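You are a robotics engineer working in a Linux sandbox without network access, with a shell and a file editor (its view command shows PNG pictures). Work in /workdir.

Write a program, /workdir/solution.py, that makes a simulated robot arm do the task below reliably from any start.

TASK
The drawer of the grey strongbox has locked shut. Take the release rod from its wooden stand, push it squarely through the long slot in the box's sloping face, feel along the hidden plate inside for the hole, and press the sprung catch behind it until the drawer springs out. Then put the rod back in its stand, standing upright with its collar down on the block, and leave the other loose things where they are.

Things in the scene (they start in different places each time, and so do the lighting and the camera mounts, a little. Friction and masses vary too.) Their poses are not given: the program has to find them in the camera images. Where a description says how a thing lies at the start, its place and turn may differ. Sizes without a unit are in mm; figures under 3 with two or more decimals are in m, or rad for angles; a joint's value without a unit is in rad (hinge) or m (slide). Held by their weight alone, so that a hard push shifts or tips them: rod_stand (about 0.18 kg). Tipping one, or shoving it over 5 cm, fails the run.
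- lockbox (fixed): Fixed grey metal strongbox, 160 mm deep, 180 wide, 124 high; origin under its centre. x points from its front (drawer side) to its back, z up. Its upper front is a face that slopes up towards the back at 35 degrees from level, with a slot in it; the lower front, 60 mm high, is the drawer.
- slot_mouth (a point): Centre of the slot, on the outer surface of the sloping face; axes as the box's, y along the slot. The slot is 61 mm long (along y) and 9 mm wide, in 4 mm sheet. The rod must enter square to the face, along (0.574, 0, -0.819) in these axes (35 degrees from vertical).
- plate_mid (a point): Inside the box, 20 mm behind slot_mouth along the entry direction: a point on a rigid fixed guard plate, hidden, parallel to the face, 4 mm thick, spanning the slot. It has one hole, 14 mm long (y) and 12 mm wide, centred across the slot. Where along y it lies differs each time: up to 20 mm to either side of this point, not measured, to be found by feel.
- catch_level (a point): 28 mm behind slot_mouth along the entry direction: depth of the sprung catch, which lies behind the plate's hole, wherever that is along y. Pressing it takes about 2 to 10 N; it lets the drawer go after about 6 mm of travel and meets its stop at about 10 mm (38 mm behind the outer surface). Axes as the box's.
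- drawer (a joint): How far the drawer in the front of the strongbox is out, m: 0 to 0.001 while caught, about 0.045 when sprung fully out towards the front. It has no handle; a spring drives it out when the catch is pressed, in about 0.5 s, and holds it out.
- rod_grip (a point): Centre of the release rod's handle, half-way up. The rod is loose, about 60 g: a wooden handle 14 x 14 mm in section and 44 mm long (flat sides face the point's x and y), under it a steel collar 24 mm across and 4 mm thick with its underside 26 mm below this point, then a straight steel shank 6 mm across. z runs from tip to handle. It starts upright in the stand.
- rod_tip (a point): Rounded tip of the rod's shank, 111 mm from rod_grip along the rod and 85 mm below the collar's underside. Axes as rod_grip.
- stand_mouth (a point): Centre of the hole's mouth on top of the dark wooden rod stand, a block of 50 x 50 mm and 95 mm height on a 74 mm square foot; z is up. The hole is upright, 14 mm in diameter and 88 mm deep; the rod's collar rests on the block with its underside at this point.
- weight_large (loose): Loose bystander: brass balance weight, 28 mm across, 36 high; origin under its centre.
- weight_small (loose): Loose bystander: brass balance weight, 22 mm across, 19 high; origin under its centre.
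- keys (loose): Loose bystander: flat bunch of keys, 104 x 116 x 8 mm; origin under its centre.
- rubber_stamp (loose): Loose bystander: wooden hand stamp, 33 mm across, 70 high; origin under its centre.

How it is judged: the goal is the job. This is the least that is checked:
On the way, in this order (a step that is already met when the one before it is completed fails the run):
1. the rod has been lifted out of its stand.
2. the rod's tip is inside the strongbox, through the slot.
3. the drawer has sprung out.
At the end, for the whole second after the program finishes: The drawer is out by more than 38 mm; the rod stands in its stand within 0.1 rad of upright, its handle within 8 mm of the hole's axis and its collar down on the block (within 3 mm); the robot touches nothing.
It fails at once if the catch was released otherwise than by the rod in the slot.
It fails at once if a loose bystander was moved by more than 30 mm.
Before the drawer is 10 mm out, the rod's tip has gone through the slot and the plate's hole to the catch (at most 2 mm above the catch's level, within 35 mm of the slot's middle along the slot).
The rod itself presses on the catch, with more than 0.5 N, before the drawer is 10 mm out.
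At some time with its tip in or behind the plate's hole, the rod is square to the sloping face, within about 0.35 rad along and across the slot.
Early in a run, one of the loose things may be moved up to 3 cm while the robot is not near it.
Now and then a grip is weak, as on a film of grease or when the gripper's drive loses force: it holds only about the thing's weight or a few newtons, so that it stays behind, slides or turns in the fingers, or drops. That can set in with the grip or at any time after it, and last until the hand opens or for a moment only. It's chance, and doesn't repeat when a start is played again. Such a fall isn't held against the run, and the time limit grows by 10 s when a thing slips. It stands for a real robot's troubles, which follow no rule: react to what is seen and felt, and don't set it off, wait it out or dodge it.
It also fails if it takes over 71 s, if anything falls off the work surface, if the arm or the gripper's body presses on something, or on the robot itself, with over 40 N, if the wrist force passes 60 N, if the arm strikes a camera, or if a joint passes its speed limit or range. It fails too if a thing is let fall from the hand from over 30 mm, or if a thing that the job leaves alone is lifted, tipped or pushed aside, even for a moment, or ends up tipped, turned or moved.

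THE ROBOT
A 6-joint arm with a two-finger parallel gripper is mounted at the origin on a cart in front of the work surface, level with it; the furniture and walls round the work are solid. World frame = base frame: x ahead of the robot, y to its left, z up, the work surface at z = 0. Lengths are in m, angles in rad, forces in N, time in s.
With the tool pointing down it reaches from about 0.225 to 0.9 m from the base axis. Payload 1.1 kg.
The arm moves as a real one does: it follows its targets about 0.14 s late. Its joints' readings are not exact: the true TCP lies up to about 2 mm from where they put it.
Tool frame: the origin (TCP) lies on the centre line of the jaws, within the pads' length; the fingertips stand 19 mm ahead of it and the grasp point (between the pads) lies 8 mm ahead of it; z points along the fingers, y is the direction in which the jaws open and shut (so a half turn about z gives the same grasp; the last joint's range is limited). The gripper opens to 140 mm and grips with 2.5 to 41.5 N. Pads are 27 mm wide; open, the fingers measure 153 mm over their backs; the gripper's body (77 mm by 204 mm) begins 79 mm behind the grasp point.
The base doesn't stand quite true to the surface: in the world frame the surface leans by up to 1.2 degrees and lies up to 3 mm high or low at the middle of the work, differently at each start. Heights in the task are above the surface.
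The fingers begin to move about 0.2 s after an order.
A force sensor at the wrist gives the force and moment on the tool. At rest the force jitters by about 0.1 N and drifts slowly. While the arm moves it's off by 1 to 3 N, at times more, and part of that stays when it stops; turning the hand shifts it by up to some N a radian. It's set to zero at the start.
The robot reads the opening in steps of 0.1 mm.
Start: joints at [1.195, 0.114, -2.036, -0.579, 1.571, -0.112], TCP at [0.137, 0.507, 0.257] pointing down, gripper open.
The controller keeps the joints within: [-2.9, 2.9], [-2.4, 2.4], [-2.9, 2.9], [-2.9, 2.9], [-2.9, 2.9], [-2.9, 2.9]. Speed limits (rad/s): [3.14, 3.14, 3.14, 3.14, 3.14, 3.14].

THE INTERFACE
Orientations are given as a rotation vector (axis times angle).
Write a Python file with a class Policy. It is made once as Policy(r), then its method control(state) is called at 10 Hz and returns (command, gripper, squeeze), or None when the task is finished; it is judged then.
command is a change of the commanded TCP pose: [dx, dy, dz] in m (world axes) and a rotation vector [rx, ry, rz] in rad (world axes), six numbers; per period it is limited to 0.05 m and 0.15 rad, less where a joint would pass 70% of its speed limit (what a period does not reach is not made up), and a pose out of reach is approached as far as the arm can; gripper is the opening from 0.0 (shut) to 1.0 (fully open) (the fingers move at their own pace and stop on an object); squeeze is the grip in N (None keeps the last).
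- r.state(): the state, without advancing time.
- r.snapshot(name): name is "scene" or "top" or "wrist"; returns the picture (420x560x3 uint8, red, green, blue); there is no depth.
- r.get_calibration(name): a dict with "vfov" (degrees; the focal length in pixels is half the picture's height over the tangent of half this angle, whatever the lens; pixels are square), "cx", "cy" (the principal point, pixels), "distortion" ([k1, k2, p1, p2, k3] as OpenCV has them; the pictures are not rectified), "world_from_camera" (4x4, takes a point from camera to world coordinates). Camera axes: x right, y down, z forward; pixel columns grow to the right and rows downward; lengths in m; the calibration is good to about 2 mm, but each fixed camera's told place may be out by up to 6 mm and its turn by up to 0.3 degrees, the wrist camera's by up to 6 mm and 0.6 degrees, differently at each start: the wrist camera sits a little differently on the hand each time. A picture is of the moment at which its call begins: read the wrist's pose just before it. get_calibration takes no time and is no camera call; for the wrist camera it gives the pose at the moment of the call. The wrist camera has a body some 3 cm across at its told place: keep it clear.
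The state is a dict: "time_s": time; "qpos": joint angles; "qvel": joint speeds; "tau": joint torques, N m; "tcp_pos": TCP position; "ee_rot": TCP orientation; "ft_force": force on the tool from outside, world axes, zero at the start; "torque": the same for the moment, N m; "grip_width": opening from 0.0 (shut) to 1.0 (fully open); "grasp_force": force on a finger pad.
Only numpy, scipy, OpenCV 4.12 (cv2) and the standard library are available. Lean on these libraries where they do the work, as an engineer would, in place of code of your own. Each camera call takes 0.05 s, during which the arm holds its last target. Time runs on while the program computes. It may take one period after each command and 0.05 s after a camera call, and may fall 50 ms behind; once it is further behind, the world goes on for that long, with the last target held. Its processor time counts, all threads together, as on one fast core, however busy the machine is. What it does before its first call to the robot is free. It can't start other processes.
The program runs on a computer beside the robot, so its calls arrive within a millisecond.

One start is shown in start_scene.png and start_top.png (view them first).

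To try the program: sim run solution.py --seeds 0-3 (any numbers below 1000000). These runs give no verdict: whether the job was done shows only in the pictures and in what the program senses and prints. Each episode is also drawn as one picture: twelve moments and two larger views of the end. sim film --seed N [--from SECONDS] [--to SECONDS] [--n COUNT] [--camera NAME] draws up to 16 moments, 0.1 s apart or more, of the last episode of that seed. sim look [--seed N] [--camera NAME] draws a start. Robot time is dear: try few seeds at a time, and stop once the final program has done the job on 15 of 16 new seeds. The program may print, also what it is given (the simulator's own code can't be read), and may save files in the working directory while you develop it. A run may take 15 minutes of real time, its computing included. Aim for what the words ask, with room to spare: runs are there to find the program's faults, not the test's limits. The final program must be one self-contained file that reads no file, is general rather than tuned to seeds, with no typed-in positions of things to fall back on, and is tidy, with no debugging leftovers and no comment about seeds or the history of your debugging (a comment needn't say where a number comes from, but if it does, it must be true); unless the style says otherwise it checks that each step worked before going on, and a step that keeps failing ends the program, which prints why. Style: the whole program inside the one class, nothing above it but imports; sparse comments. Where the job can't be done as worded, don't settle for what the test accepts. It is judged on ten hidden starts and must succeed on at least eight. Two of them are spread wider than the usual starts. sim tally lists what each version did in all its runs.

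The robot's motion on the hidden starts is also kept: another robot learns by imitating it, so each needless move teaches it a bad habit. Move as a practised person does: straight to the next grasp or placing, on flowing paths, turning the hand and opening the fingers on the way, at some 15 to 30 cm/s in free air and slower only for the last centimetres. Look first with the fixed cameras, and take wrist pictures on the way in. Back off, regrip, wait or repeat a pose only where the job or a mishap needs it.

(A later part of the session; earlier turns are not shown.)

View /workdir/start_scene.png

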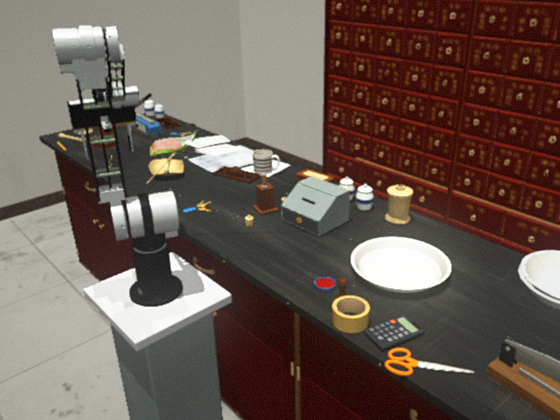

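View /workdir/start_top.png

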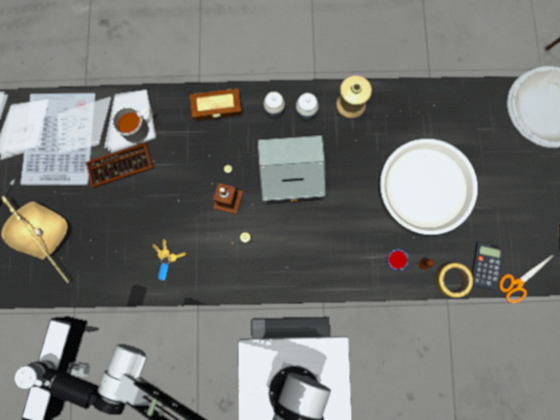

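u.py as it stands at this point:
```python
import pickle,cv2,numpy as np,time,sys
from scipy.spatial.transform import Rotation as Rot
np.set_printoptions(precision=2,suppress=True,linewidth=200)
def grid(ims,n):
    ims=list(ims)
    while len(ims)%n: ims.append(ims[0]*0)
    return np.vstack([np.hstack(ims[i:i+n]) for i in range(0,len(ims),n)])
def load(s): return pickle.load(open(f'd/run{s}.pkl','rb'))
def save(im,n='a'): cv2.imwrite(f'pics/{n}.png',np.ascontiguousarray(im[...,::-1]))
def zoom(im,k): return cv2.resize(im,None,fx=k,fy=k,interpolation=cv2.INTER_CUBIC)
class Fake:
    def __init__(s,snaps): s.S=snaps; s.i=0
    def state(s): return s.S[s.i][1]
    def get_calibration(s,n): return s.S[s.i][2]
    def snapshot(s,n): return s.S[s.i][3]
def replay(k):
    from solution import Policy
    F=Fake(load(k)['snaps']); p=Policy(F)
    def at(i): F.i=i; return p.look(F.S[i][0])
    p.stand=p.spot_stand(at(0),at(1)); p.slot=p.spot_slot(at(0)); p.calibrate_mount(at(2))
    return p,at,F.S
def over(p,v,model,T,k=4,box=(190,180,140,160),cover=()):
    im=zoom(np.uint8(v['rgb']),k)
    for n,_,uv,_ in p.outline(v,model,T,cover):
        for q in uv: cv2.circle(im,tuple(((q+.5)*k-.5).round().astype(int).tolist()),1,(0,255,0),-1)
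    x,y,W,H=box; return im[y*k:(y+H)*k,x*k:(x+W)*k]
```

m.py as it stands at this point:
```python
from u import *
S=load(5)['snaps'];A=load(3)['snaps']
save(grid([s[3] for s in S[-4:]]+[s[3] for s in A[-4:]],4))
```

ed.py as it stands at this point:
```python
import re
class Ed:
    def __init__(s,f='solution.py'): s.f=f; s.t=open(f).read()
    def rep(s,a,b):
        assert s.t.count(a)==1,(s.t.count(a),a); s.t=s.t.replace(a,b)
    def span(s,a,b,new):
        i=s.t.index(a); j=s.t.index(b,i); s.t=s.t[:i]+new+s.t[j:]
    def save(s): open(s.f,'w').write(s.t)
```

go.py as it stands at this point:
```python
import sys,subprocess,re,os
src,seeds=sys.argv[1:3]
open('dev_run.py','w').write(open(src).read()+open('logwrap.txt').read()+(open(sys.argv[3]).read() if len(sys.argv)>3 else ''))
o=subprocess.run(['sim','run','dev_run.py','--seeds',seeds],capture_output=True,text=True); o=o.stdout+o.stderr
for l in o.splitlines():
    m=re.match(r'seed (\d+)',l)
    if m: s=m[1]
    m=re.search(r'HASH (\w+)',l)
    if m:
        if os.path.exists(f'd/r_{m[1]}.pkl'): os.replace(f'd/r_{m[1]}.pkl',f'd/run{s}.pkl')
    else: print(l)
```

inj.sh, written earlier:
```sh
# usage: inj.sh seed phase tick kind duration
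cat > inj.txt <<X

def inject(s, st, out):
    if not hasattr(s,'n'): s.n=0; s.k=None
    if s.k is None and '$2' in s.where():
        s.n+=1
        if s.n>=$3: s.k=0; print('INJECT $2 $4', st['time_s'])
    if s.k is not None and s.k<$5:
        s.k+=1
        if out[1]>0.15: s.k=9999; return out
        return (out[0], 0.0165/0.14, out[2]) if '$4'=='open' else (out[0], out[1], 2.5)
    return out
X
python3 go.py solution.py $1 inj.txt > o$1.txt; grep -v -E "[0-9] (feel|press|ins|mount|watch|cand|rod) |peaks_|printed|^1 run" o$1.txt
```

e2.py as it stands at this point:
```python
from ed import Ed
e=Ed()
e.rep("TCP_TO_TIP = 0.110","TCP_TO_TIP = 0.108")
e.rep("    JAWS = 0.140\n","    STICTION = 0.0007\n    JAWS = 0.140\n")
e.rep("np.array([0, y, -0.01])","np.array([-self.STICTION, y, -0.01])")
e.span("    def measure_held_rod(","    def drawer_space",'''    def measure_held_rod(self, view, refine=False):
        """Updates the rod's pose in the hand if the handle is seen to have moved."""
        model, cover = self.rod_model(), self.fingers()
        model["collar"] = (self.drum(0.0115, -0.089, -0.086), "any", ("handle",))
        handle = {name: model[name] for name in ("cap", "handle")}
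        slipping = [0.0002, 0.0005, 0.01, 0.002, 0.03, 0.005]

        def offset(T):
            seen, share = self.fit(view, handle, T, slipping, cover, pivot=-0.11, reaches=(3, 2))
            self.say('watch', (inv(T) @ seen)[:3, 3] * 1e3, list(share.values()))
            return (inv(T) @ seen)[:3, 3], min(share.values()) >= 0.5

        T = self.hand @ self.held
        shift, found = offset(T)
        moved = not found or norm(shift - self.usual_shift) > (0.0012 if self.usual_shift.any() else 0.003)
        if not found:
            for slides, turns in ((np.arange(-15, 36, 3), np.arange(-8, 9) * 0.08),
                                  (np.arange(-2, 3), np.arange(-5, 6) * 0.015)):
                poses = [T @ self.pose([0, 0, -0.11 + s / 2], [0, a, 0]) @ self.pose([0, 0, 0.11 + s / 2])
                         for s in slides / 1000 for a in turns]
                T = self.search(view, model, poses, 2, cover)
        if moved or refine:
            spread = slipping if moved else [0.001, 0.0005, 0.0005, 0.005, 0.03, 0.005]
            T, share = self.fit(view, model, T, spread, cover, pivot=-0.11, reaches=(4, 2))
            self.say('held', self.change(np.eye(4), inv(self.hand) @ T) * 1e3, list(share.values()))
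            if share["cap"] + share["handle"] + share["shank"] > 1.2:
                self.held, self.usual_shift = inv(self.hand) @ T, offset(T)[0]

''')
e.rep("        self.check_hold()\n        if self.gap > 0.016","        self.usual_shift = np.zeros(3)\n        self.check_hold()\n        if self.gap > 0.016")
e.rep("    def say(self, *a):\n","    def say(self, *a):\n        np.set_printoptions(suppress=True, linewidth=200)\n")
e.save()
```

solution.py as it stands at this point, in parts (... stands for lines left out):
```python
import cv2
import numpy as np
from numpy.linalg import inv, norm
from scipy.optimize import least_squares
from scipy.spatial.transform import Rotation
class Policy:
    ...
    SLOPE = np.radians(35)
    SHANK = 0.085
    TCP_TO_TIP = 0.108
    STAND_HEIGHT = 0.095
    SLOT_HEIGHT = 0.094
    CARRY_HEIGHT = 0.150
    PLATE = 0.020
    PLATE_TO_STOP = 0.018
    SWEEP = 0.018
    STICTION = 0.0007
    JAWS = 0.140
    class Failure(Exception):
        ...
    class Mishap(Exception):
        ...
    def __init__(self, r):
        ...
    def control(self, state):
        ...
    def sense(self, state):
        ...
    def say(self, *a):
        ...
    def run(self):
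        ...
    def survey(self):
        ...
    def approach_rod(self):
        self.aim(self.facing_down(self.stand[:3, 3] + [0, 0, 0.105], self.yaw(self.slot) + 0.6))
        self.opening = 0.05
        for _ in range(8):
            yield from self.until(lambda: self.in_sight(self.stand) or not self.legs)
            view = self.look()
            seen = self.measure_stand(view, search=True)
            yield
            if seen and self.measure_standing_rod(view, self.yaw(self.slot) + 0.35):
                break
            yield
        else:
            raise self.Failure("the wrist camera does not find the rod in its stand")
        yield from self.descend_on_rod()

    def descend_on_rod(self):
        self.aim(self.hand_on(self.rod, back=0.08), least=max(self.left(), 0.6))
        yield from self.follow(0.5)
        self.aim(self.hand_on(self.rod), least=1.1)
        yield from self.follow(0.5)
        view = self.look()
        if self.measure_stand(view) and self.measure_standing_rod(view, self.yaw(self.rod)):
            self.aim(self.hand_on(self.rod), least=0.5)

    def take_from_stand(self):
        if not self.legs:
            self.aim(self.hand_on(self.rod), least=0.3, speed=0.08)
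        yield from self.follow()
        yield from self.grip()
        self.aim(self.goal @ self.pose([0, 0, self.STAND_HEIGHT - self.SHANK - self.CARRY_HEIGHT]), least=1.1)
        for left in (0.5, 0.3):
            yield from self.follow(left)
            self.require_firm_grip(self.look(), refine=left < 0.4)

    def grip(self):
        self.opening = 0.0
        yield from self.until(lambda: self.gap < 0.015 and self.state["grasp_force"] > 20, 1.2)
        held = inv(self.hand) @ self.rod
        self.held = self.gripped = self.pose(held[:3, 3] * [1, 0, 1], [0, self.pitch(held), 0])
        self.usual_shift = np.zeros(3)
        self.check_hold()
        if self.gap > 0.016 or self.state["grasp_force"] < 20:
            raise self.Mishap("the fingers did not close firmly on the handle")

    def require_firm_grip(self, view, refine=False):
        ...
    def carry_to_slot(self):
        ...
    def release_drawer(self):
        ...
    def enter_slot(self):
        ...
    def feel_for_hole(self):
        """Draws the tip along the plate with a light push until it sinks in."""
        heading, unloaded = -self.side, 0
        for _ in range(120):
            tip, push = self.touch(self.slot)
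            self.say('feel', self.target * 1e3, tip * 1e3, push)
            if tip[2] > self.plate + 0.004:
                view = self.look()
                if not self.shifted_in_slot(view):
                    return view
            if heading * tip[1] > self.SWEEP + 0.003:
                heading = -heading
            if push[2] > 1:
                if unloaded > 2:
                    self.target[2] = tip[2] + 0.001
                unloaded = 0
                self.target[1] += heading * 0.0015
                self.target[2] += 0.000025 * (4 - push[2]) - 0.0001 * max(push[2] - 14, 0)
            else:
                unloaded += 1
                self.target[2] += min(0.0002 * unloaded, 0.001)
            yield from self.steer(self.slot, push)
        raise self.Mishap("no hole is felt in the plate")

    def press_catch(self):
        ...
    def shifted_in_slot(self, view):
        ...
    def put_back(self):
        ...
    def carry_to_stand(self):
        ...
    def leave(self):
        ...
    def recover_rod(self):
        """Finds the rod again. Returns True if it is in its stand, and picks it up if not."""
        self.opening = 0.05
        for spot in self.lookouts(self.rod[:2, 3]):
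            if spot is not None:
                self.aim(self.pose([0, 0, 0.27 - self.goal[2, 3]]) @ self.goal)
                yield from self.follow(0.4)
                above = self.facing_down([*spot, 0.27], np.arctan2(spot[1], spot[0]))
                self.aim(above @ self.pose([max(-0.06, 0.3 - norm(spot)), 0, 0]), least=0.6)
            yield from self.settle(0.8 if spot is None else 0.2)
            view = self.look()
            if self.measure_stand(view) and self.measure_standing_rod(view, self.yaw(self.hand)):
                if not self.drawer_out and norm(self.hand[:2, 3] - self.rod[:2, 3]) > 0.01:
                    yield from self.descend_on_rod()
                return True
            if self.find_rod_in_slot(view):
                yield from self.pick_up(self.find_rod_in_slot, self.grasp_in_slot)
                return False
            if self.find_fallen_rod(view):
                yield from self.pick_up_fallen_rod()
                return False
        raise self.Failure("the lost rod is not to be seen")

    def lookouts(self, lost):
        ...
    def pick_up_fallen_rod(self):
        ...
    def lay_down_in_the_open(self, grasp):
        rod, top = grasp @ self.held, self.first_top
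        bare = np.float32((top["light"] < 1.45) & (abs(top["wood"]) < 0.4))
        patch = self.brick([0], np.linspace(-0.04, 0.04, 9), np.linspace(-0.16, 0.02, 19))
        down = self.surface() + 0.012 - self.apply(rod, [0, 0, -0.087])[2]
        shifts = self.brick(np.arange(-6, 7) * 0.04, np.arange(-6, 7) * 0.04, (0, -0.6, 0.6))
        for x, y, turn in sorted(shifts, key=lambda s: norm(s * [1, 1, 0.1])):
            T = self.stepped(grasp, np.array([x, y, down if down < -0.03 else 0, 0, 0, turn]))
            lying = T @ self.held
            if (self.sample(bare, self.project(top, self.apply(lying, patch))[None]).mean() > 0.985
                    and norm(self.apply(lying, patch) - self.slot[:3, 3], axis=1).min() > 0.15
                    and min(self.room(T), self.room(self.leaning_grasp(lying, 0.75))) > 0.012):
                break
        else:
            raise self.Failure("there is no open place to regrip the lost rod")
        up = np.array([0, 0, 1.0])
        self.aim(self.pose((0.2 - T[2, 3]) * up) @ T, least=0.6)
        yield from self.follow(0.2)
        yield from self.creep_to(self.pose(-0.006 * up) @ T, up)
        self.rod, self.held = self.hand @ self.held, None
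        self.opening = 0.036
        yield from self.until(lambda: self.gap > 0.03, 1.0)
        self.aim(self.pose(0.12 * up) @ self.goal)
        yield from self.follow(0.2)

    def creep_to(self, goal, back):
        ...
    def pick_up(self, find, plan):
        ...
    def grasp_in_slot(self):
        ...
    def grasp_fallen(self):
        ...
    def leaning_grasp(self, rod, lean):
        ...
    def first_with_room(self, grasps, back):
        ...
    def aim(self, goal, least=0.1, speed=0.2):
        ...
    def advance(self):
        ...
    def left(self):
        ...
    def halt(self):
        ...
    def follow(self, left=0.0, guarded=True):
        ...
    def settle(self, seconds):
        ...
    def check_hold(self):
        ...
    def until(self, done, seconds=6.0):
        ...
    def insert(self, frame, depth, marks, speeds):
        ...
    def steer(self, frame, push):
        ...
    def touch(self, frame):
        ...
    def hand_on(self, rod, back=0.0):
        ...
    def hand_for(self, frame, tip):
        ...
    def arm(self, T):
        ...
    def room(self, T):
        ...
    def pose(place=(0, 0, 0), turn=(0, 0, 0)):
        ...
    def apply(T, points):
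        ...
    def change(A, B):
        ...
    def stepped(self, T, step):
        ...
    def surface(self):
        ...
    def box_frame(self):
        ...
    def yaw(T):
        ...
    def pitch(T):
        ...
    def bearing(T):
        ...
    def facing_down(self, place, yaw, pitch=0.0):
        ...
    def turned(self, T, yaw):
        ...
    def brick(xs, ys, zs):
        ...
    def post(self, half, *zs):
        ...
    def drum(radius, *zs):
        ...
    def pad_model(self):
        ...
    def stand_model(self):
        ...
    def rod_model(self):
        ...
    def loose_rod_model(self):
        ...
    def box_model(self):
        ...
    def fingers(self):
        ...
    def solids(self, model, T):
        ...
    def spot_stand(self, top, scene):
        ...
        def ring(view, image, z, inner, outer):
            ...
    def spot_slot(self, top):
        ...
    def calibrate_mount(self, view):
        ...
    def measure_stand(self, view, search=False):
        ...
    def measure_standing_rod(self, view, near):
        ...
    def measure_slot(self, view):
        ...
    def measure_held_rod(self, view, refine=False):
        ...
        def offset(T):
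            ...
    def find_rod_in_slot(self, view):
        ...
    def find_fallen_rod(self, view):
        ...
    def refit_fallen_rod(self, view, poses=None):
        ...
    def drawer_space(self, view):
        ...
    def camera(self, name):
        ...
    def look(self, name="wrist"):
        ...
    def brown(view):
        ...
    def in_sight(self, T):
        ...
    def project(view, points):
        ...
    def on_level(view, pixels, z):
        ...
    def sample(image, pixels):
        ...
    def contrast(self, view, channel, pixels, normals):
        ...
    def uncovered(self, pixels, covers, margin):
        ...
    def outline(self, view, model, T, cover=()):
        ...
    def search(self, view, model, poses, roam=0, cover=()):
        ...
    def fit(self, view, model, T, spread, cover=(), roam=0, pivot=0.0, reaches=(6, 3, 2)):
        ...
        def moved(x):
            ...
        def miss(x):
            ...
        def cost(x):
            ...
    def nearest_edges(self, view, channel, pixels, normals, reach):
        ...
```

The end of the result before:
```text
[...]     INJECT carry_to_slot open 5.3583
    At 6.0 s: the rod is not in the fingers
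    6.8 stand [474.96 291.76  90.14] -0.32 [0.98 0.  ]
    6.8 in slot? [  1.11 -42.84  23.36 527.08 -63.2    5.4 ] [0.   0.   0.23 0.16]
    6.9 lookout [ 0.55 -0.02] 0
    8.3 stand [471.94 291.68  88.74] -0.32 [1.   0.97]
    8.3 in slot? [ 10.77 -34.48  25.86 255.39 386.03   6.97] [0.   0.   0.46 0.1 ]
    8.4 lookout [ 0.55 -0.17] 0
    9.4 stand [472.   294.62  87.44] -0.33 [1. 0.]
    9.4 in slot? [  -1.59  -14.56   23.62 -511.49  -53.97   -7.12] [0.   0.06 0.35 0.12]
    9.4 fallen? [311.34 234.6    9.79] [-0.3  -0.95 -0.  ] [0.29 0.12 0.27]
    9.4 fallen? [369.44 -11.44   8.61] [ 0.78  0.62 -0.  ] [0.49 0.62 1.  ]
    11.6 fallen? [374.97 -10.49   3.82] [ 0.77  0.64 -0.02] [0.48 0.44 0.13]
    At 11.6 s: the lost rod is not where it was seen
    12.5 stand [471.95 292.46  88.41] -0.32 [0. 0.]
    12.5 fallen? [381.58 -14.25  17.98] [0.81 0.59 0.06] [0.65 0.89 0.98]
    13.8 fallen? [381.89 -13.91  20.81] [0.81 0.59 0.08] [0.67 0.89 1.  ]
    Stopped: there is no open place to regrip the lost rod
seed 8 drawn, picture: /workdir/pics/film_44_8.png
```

```bash
cd /workdir; cat > m.py <<'E'
from u import *
p,at,S=replay(2); top=at(0)
bare = np.float32((top["light"] < 1.45) & (abs(top["wood"]) < 0.4))
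print(np.percentile(top['light'][220:290,260:370],[5,50,95,99]),np.percentile(top['light'][330:400,400:500],[5,50]),bare.mean())
T=p.facing_down([.55,.15,.015],.4,np.pi/2);print([p.room(p.leaning_grasp(T,a)) for a in (0,.75)])
import io,contextlib
for k in range(17):
    with contextlib.redirect_stdout(io.StringIO()): p,at,S=replay(k)
    top=at(0);print(np.percentile(top['light'][235:280,270:360],[5,50,99]),np.percentile(top['light'][340:400,400:500],[5,50]))
E
python3 m.py
```

```text
0.1 cand [0.56 0.32 0.1 ] 2.91 [1. 1.]
0.1 cand [0.82 0.5  0.1 ] 1.96 [0.34 0.  ]
0.1 cand [ 0.3  -0.64  0.1 ] 1.71 [0.37 0.  ]
0.1 mount [-1.06 -4.69 -2.47] [0.86 0.98]
[1.77 1.87 2.   2.06] [2.98 3.08] 0.021581633
[np.float64(0.024999999999999772), -1.0]
[1.84 1.94 2.12] [3.   3.08]
[1.84 1.93 2.72] [3.05 3.15]
[1.77 1.85 2.05] [2.98 3.07]
[1.91 2.01 2.18] [2.98 3.07]
[1.87 1.98 2.15] [2.85 2.94]
[1.91 2.02 2.18] [2.89 2.99]
[1.93 2.01 2.19] [2.85 2.93]
[1.85 1.94 2.13] [2.92 3.02]
[1.85 1.96 2.15] [2.88 2.97]
[1.82 1.93 2.13] [2.88 2.96]
[1.87 1.95 2.08] [2.99 3.09]
[1.79 1.9  2.05] [3.08 3.13]
[1.87 1.98 2.14] [2.97 3.04]
[1.92 1.99 2.16] [2.97 3.07]
[1.84 1.94 2.09] [3.05 3.12]
[1.95 2.04 2.2 ] [2.86 2.93]
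[1.86 1.95 2.15] [2.9 3. ]
```

```bash
cd /workdir; sed -i 's/top\["light"\] < 1.45/top["light"] < 2.35/; s/self.leaning_grasp(lying, 0.75)/self.leaning_grasp(lying, 0.66)/; s/(0, -0.6, 0.6))/(0, -0.6, 0.6, -1.2, 1.2))/' solution.py;  bash inj.sh 2 carry_to_slot 7 open 3 | tail -n +10; bash inj.sh 8 carry_to_slot 11 open 3 | tail -n +7; head -2 o2.txt o8.txt
```

```text
    6.9 stand [559.23 315.14  99.58] 0.07 [0.96 1.  ]
    7.0 lookout [0.56 0.11] 0
    7.9 stand [559.24 314.01  99.97] 0.07 [0.92 1.  ]
    7.9 fallen? [701.14 326.56  14.21] [ 0.28 -0.96  0.01] [1.  0.5 0. ]
    8.0 lookout [0.33 0.15] 1
    9.3 stand [566.11 333.88  95.68] 0.07 [0. 0.]
    9.3 fallen? [ 438.49 -227.08   16.78] [0.74 0.67 0.02] [0.32 0.5  0.04]
    9.3 fallen? [429.83 193.76  14.7 ] [ 0.91  0.42 -0.01] [1.   0.87 0.97]
    10.6 fallen? [430.39 195.46  19.36] [0.91 0.41 0.06] [0.71 0.9  0.99]
    19.4 fallen? [517.41 133.6   23.85] [ 0.98 -0.18  0.1 ] [0.91 0.85 1.  ]
    22.6 held [  91.72    0.37   73.96   -2.59 1042.73    1.38] [0.5  0.96 0.74 1.  ]
    26.2 stand [558.45 315.21 100.16] 0.08 [0.92 0.93]
    28.9 inserted [ 0.41 -0.66 84.95] [-0.48 -0.43  3.38]
    29.0 unload [ 0.6  -0.69 85.04] [-0.87 -0.77  4.74]
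    29.1 unload [ 0.42 -0.67 84.98] [-1.33 -0.47  4.1 ]
    29.2 unload [-0.26 -0.55 84.86] [-0.38 -0.18  1.79]
    29.3 unload [-0.62 -0.45 84.77] [-0.12 -0.38  0.21]
    32.8 held [ -1.85   0.4  105.77  -1.75 -11.16   0.05] [0.92 0.83 0.64 0.83]
    33.0 held [ -1.94   0.53 105.88  -3.59 -11.03   0.03] [0.96 0.87 0.55 1.  ]
    35.1 slot [ 592.82 -105.91   90.16] [-5.68  3.98  0.72] [1. 1.]
    35.5 slot [ 592.84 -105.73   90.05] [-0.09 -0.18  0.08] [1. 1.]
    36.9 inserted [  0.49 -18.6   16.37] [0.92 0.11 7.93]
    38.9 drawer 29 96
    39.1 drawer 96 96
    42.1 stand [557.28 315.6  100.4 ] 0.07 [0.99 1.  ]
    44.4 inserted [ 0.74 -1.24 81.31] [ 0.62 -0.26  3.55]
    44.5 unload [ 1.05 -1.5  81.33] [ 1.15 -0.5   5.25]
    44.5 unload [ 0.29 -0.88 81.29] [0.17 0.32 1.47]
    45.5 stand [557.11 316.   100.25] 0.07 [0.99 1.  ]
    Done: the drawer is out and the rod is back in its stand.
seed 2 drawn, picture: /workdir/pics/film_45_2.png
    At 6.0 s: the rod is not in the fingers
    6.8 stand [474.99 291.96  89.87] -0.32 [0.98 0.  ]
    6.8 in slot? [  1.19 -42.82  23.5  528.74 -60.75   6.09] [0.   0.   0.23 0.17]
    6.9 lookout [ 0.55 -0.02] 0
    8.3 stand [471.94 291.74  88.68] -0.32 [1.   0.97]
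    8.3 in slot? [ 14.71 -38.61  24.03 427.1  527.36  30.57] [0.  0.  0.5 0.1]
    8.4 lookout [ 0.55 -0.17] 0
    9.4 stand [472.05 294.72  87.39] -0.33 [1. 0.]
    9.4 in slot? [  -1.56  -14.49   23.6  -512.6   -52.86   -7.45] [0.   0.06 0.35 0.12]
    9.4 fallen? [311.1  234.01   9.74] [-0.3  -0.95 -0.  ] [0.33 0.06 0.27]
    9.4 fallen? [393.06 -44.25  10.85] [0.94 0.34 0.04] [0.47 0.93 1.  ]
    11.3 fallen? [398.81 -48.98  19.57] [0.95 0.31 0.07] [0.68 0.89 0.99]
    21.2 fallen? [405.45  -1.17  23.75] [0.61 0.79 0.09] [0.96 0.89 1.  ]
    24.4 held [ 81.3   -0.14  88.27   2.38 893.84  -1.16] [0.53 0.96 0.88 1.  ]
    27.1 held [ 81.27  -0.16  88.3    2.62 897.92  -1.38] [0.53 0.67 0.84 1.  ]
    28.2 stand [472.56 286.31  95.3 ] -0.31 [0.91 1.  ]
    30.7 inserted [ 0.3  -0.37 84.04] [-0.72  0.04  2.93]
    30.8 unload [ 0.56 -0.36 84.14] [-0.64 -0.    3.66]
    30.9 unload [ 0.48 -0.36 84.12] [-0.92  0.18  3.71]
    31.0 unload [-0.18 -0.41 83.98] [-0.19 -0.05  1.04]
    34.2 held [ -2.42   0.3  104.91  -0.9  -13.71   0.13] [0.92 0.86 0.64 0.86]
    34.4 held [ -2.06   0.51 105.02  -2.06 -10.17   0.28] [0.96 0.9  0.2  1.  ]
    36.3 slot [590.28 -46.29  91.4 ] [-0.85 -0.48  2.58] [0.99 1.  ]
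    36.7 slot [590.22 -45.97  91.52] [ 0.07 -0.33 -0.1 ] [1. 1.]
    38.0 inserted [  0.51 -18.45  16.68] [ 1.8   0.85 10.59]
    41.1 drawer 83 103
    43.9 stand [471.21 285.87  95.63] -0.31 [0.99 1.  ]
    46.1 inserted [ 0.97 -1.21 80.78] [ 0.81 -0.6   4.45]
    46.2 unload [ 1.45 -1.36 80.79] [ 0.91 -0.75  6.58]
    46.3 unload [ 0.44 -1.05 80.74] [-0.45 -0.51  0.77]
    47.3 stand [471.17 286.07  95.63] -0.31 [0.99 0.98]
    Done: the drawer is out and the rod is back in its stand.
seed 8 drawn, picture: /workdir/pics/film_46_8.png
==> o2.txt <==
seed 2: ran (46.9 s, 0.3 s of it while the program computed)
  peaks (forces smoothed over 0.04 s; joint_speed as a share of its limit): {'wrist_N': 13.2, 'joint_speed': 0.47}

==> o8.txt <==
seed 8: ran (48.62 s, 0.57 s of it while the program computed)
  peaks (forces smoothed over 0.04 s; joint_speed as a share of its limit): {'wrist_N': 23.54, 'joint_speed': 0.55}
```

```bash
cd /workdir; cat > e6.py <<'E'
from ed import Ed
e=Ed()
e.rep('''        if not self.legs:
            self.aim(self.hand_on(self.rod), least=0.3, speed=0.08)
''','''        if not self.legs:
            yield from self.realign()
''')
e.rep("    def grip(self):",'''    def realign(self):
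        if norm(self.change(self.goal, self.rod)[3:]) > 0.15:
            self.aim(self.hand_on(self.rod, back=0.015), least=0.5)
        yield from self.settle(0.2)
        view = self.look()
        if not (self.measure_stand(view) and self.measure_standing_rod(view, self.yaw(self.rod))):
            raise self.Mishap("the rod is not seen standing in its stand")
        self.aim(self.hand_on(self.rod), least=0.3, speed=0.08)

    def grip(self):''')
e.rep("else 0.003)","else 0.0045)")
e.rep('''0.2)
            view = self.look()
            if self.measure_stand(view) and self.measure_standing_rod(view, self.yaw(self.hand)):''','''0.2)
            view, stand = self.look(), self.stand
            if self.measure_stand(view) and self.measure_standing_rod(view, self.yaw(self.hand)):''')
e.rep("            if self.find_rod_in_slot(view):\n","            self.stand = stand\n            if self.find_rod_in_slot(view):\n")
e.save()
e=Ed(); e.f='probe2.py'
e.rep('''        heading, unloaded = -self.side, 0
''','''        self.target[2]=0.012
        for _ in range(6): yield from self.steer(self.slot,np.zeros(3))
        self.zero=self.force; out=[]
        for d in (1,-1):
            for i in range(40):
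                tip,push=self.touch(self.slot)
                if d*push[0]>1.3: out.append((tip[0]*1e3,push[0])); break
                self.target[0]+=d*.00025
                yield from self.steer(self.slot,np.zeros(3))
        raise self.Failure(f"walls {np.round(out,2).tolist()}")
''');e.save()
E
python3 e6.py; python3 go.py probe2.py 17-20 | grep -E "walls|Stopp|Trace|Error"; bash inj.sh 9 take_from_stand/grip 1 weak 999;  bash inj.sh 10 carry_to_slot 6 open 1; bash inj.sh 13 carry_to_stand 12 open 1
```

```text
    Stopped: walls [[2.47, 1.75], [-1.36, -1.33]]
    Stopped: walls [[3.41, 1.36], [-1.07, -1.47]]
    Stopped: walls [[2.72, 1.39], [-1.44, -1.45]]
    Stopped: walls [[3.29, 1.34], [-1.01, -1.38]]
seed 9: ran (18.35 s)
  peaks (forces smoothed over 0.04 s; joint_speed as a share of its limit): {'wrist_N': 7.85, 'joint_speed': 0.17}
    1.8 stand [569.61 352.86  92.66] -0.03 [0.99 0.96]
    2.6 stand [567.39 354.29  91.89] -0.02 [0.99 1.  ]
    INJECT take_from_stand/grip weak 3.15
    At 4.3 s: the fingers did not close firmly on the handle
    5.1 inserted [ 1.57 -0.08 86.02] [0.27 0.6  3.39]
    5.2 unload [ 1.97  0.13 86.03] [0.89 0.91 4.03]
    5.3 unload [ 1.76 -0.04 85.98] [-1.61 -0.65 -0.98]
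    5.8 stand [566.9  354.4   92.03] -0.02 [0.96 1.  ]
    7.5 held [  0.09   0.64 108.63  -5.99   5.12  -0.02] [0.96 0.79 1.   1.  ]
    At 7.5 s: the grip has lost its force
    8.3 stand [567.53 354.3   92.09] -0.02 [0.99 1.  ]
    10.8 inserted [ 0.48  0.03 84.82] [0.33 0.08 2.6 ]
    10.9 unload [ 0.76  0.13 85.02] [0.   0.13 1.88]
    11.1 unload [ 0.5  -0.02 85.01] [-0.38  0.03  0.83]
    11.6 stand [566.9  354.39  91.95] -0.02 [0.96 1.  ]
    At 13.0 s: the rod is not in the fingers
    13.8 stand [567.19 354.12  91.81] -0.02 [0.99 0.95]
    14.1 stand [567.14 354.06  91.68] -0.02 [0.99 0.95]
    At 16.2 s: the rod is not in the fingers
    17.0 stand [567.22 354.11  91.94] -0.02 [0.97 0.94]
    Stopped: too many mishaps, the last: the rod is not in the fingers
seed 9 drawn, picture: /workdir/pics/film_51_9.png
seed 10: ran (40.35 s, 0.05 s of it while the program computed)
  peaks (forces smoothed over 0.04 s; joint_speed as a share of its limit): {'wrist_N': 8.4, 'joint_speed': 0.51}
    1.9 stand [571.32 247.03 100.09] 0.39 [0.95 0.98]
    2.9 stand [571.83 247.15  99.06] 0.38 [0.96 0.98]
    4.8 held [  0.2    0.39 109.41  -3.27   5.5   -0.06] [1.   0.75 0.64 1.  ]
    INJECT carry_to_slot open 5.3
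    At 5.7 s: the rod is not in the fingers
    6.5 stand [572.73 247.86  97.06] 0.39 [0.99 1.  ]
    6.5 fallen? [480.71  50.13  13.56] [ 0.59  0.8  -0.01] [0.57 0.18 0.97]
    6.5 fallen? [280.19 332.48  12.84] [-0.93  0.37 -0.01] [0.38 0.61 0.  ]
    6.5 lookout [ 0.42 -0.03] 1
    7.9 stand [573.8  249.52  93.46] 0.39 [1. 1.]
    7.9 fallen? [484.98  55.31  15.77] [0.6  0.8  0.01] [1.   1.   0.97]
    10.7 fallen? [485.41  54.52  25.41] [0.6  0.8  0.09] [0.94 0.85 1.  ]
    13.8 held [ 80.87  -0.04  88.36   1.99 894.04  -0.9 ] [0.5  0.88 0.9  1.  ]
    17.5 stand [572.35 246.75  99.16] 0.39 [0.97 1.  ]
    20.1 inserted [ 0.65 -0.44 84.93] [-0.32  0.38  2.89]
    20.2 unload [ 0.92 -0.42 85.03] [-0.52  0.22  4.6 ]
    20.4 unload [ 0.6  -0.44 84.95] [-1.1   0.01  3.61]
    20.4 unload [-0.32 -0.5  84.84] [-0.25 -0.04  1.91]
    20.6 unload [-0.72 -0.54 84.74] [-0.12  0.12  0.53]
    22.9 stand [571.88 247.35  99.28] 0.38 [1. 1.]
    24.6 held [  0.6    0.45 108.86  -3.24   6.82   0.06] [0.96 0.74 0.64 1.  ]
    26.6 slot [ 642.6  -156.46   90.61] [-0.4   3.05  3.86] [0.94 1.  ]
    26.9 slot [ 642.65 -156.26   91.09] [ 0.27 -0.21 -0.39] [0.94 1.  ]
    28.6 inserted [  0.58 -18.66  19.29] [1.32 0.18 5.88]
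    32.2 drawer 47 114
    35.2 stand [571.11 247.13  99.34] 0.38 [0.99 1.  ]
    37.8 inserted [ 0.5  -0.93 84.23] [ 1.16 -0.57  2.98]
    37.9 unload [ 0.85 -1.13 84.25] [ 1.1  -0.48  4.29]
    38.0 unload [ 0.22 -0.76 84.23] [-0.01  0.2   1.02]
    39.0 stand [571.1  247.39  98.46] 0.38 [0.99 0.95]
    Done: the drawer is out and the rod is back in its stand.
seed 10 drawn, picture: /workdir/pics/film_52_10.png
seed 13: ran (27.6 s, 0.05 s of it while the program computed)
  peaks (forces smoothed over 0.04 s; joint_speed as a share of its limit): {'wrist_N': 7.58, 'joint_speed': 0.33}
    1.3 stand [487.14 442.36  99.58] -0.26 [1.   0.93]
    2.1 stand [486.46 443.16  99.8 ] -0.26 [0.99 0.91]
    4.0 held [  0.22   0.66 109.01  -5.43   3.27   0.09] [0.93 0.88 0.75 1.  ]
    6.2 slot [544.55  20.63  92.67] [-3.72  3.37 -0.98] [0.97 1.  ]
    6.5 slot [544.42  20.73  92.76] [-0.07 -0.08 -0.15] [0.99 1.  ]
    9.2 inserted [ -0.08 -18.67  25.49] [-0.15  0.05  0.1 ]
    10.2 drawer 96 96
    INJECT carry_to_stand open 11.4
    At 11.8 s: the rod is not in the fingers
    12.6 stand [487.88 443.58  97.93] -0.26 [0.99 1.  ]
    12.6 fallen? [268.36 261.69  15.56] [-0.87  0.49  0.02] [0.98 0.94 1.  ]
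    15.3 fallen? [267.88 262.03  23.  ] [-0.87  0.49  0.09] [0.79 0.91 0.96]
    18.6 held [  -87.82     0.59    74.17    -2.65 -1022.61    -1.5 ] [0.97 0.82 0.6  0.91]
    21.6 held [  -86.97     0.82    74.41    -4.74 -1016.2     -2.68] [0.86 0.87 0.64 1.  ]
    22.5 stand [483.32 444.81  98.47] -0.26 [0. 1.]
    25.1 inserted [ 0.68 -0.25 84.14] [ 0.74 -0.04  2.75]
    25.1 unload [ 0.98 -0.21 84.15] [0.96 0.07 3.73]
    25.2 unload [ 0.81 -0.23 84.1 ] [ 0.12 -0.03  0.41]
    26.2 stand [487.13 444.01  97.79] -0.26 [1. 1.]
    Done: the drawer is out and the rod is back in its stand.
seed 13 drawn, picture: /workdir/pics/film_53_13.png
```

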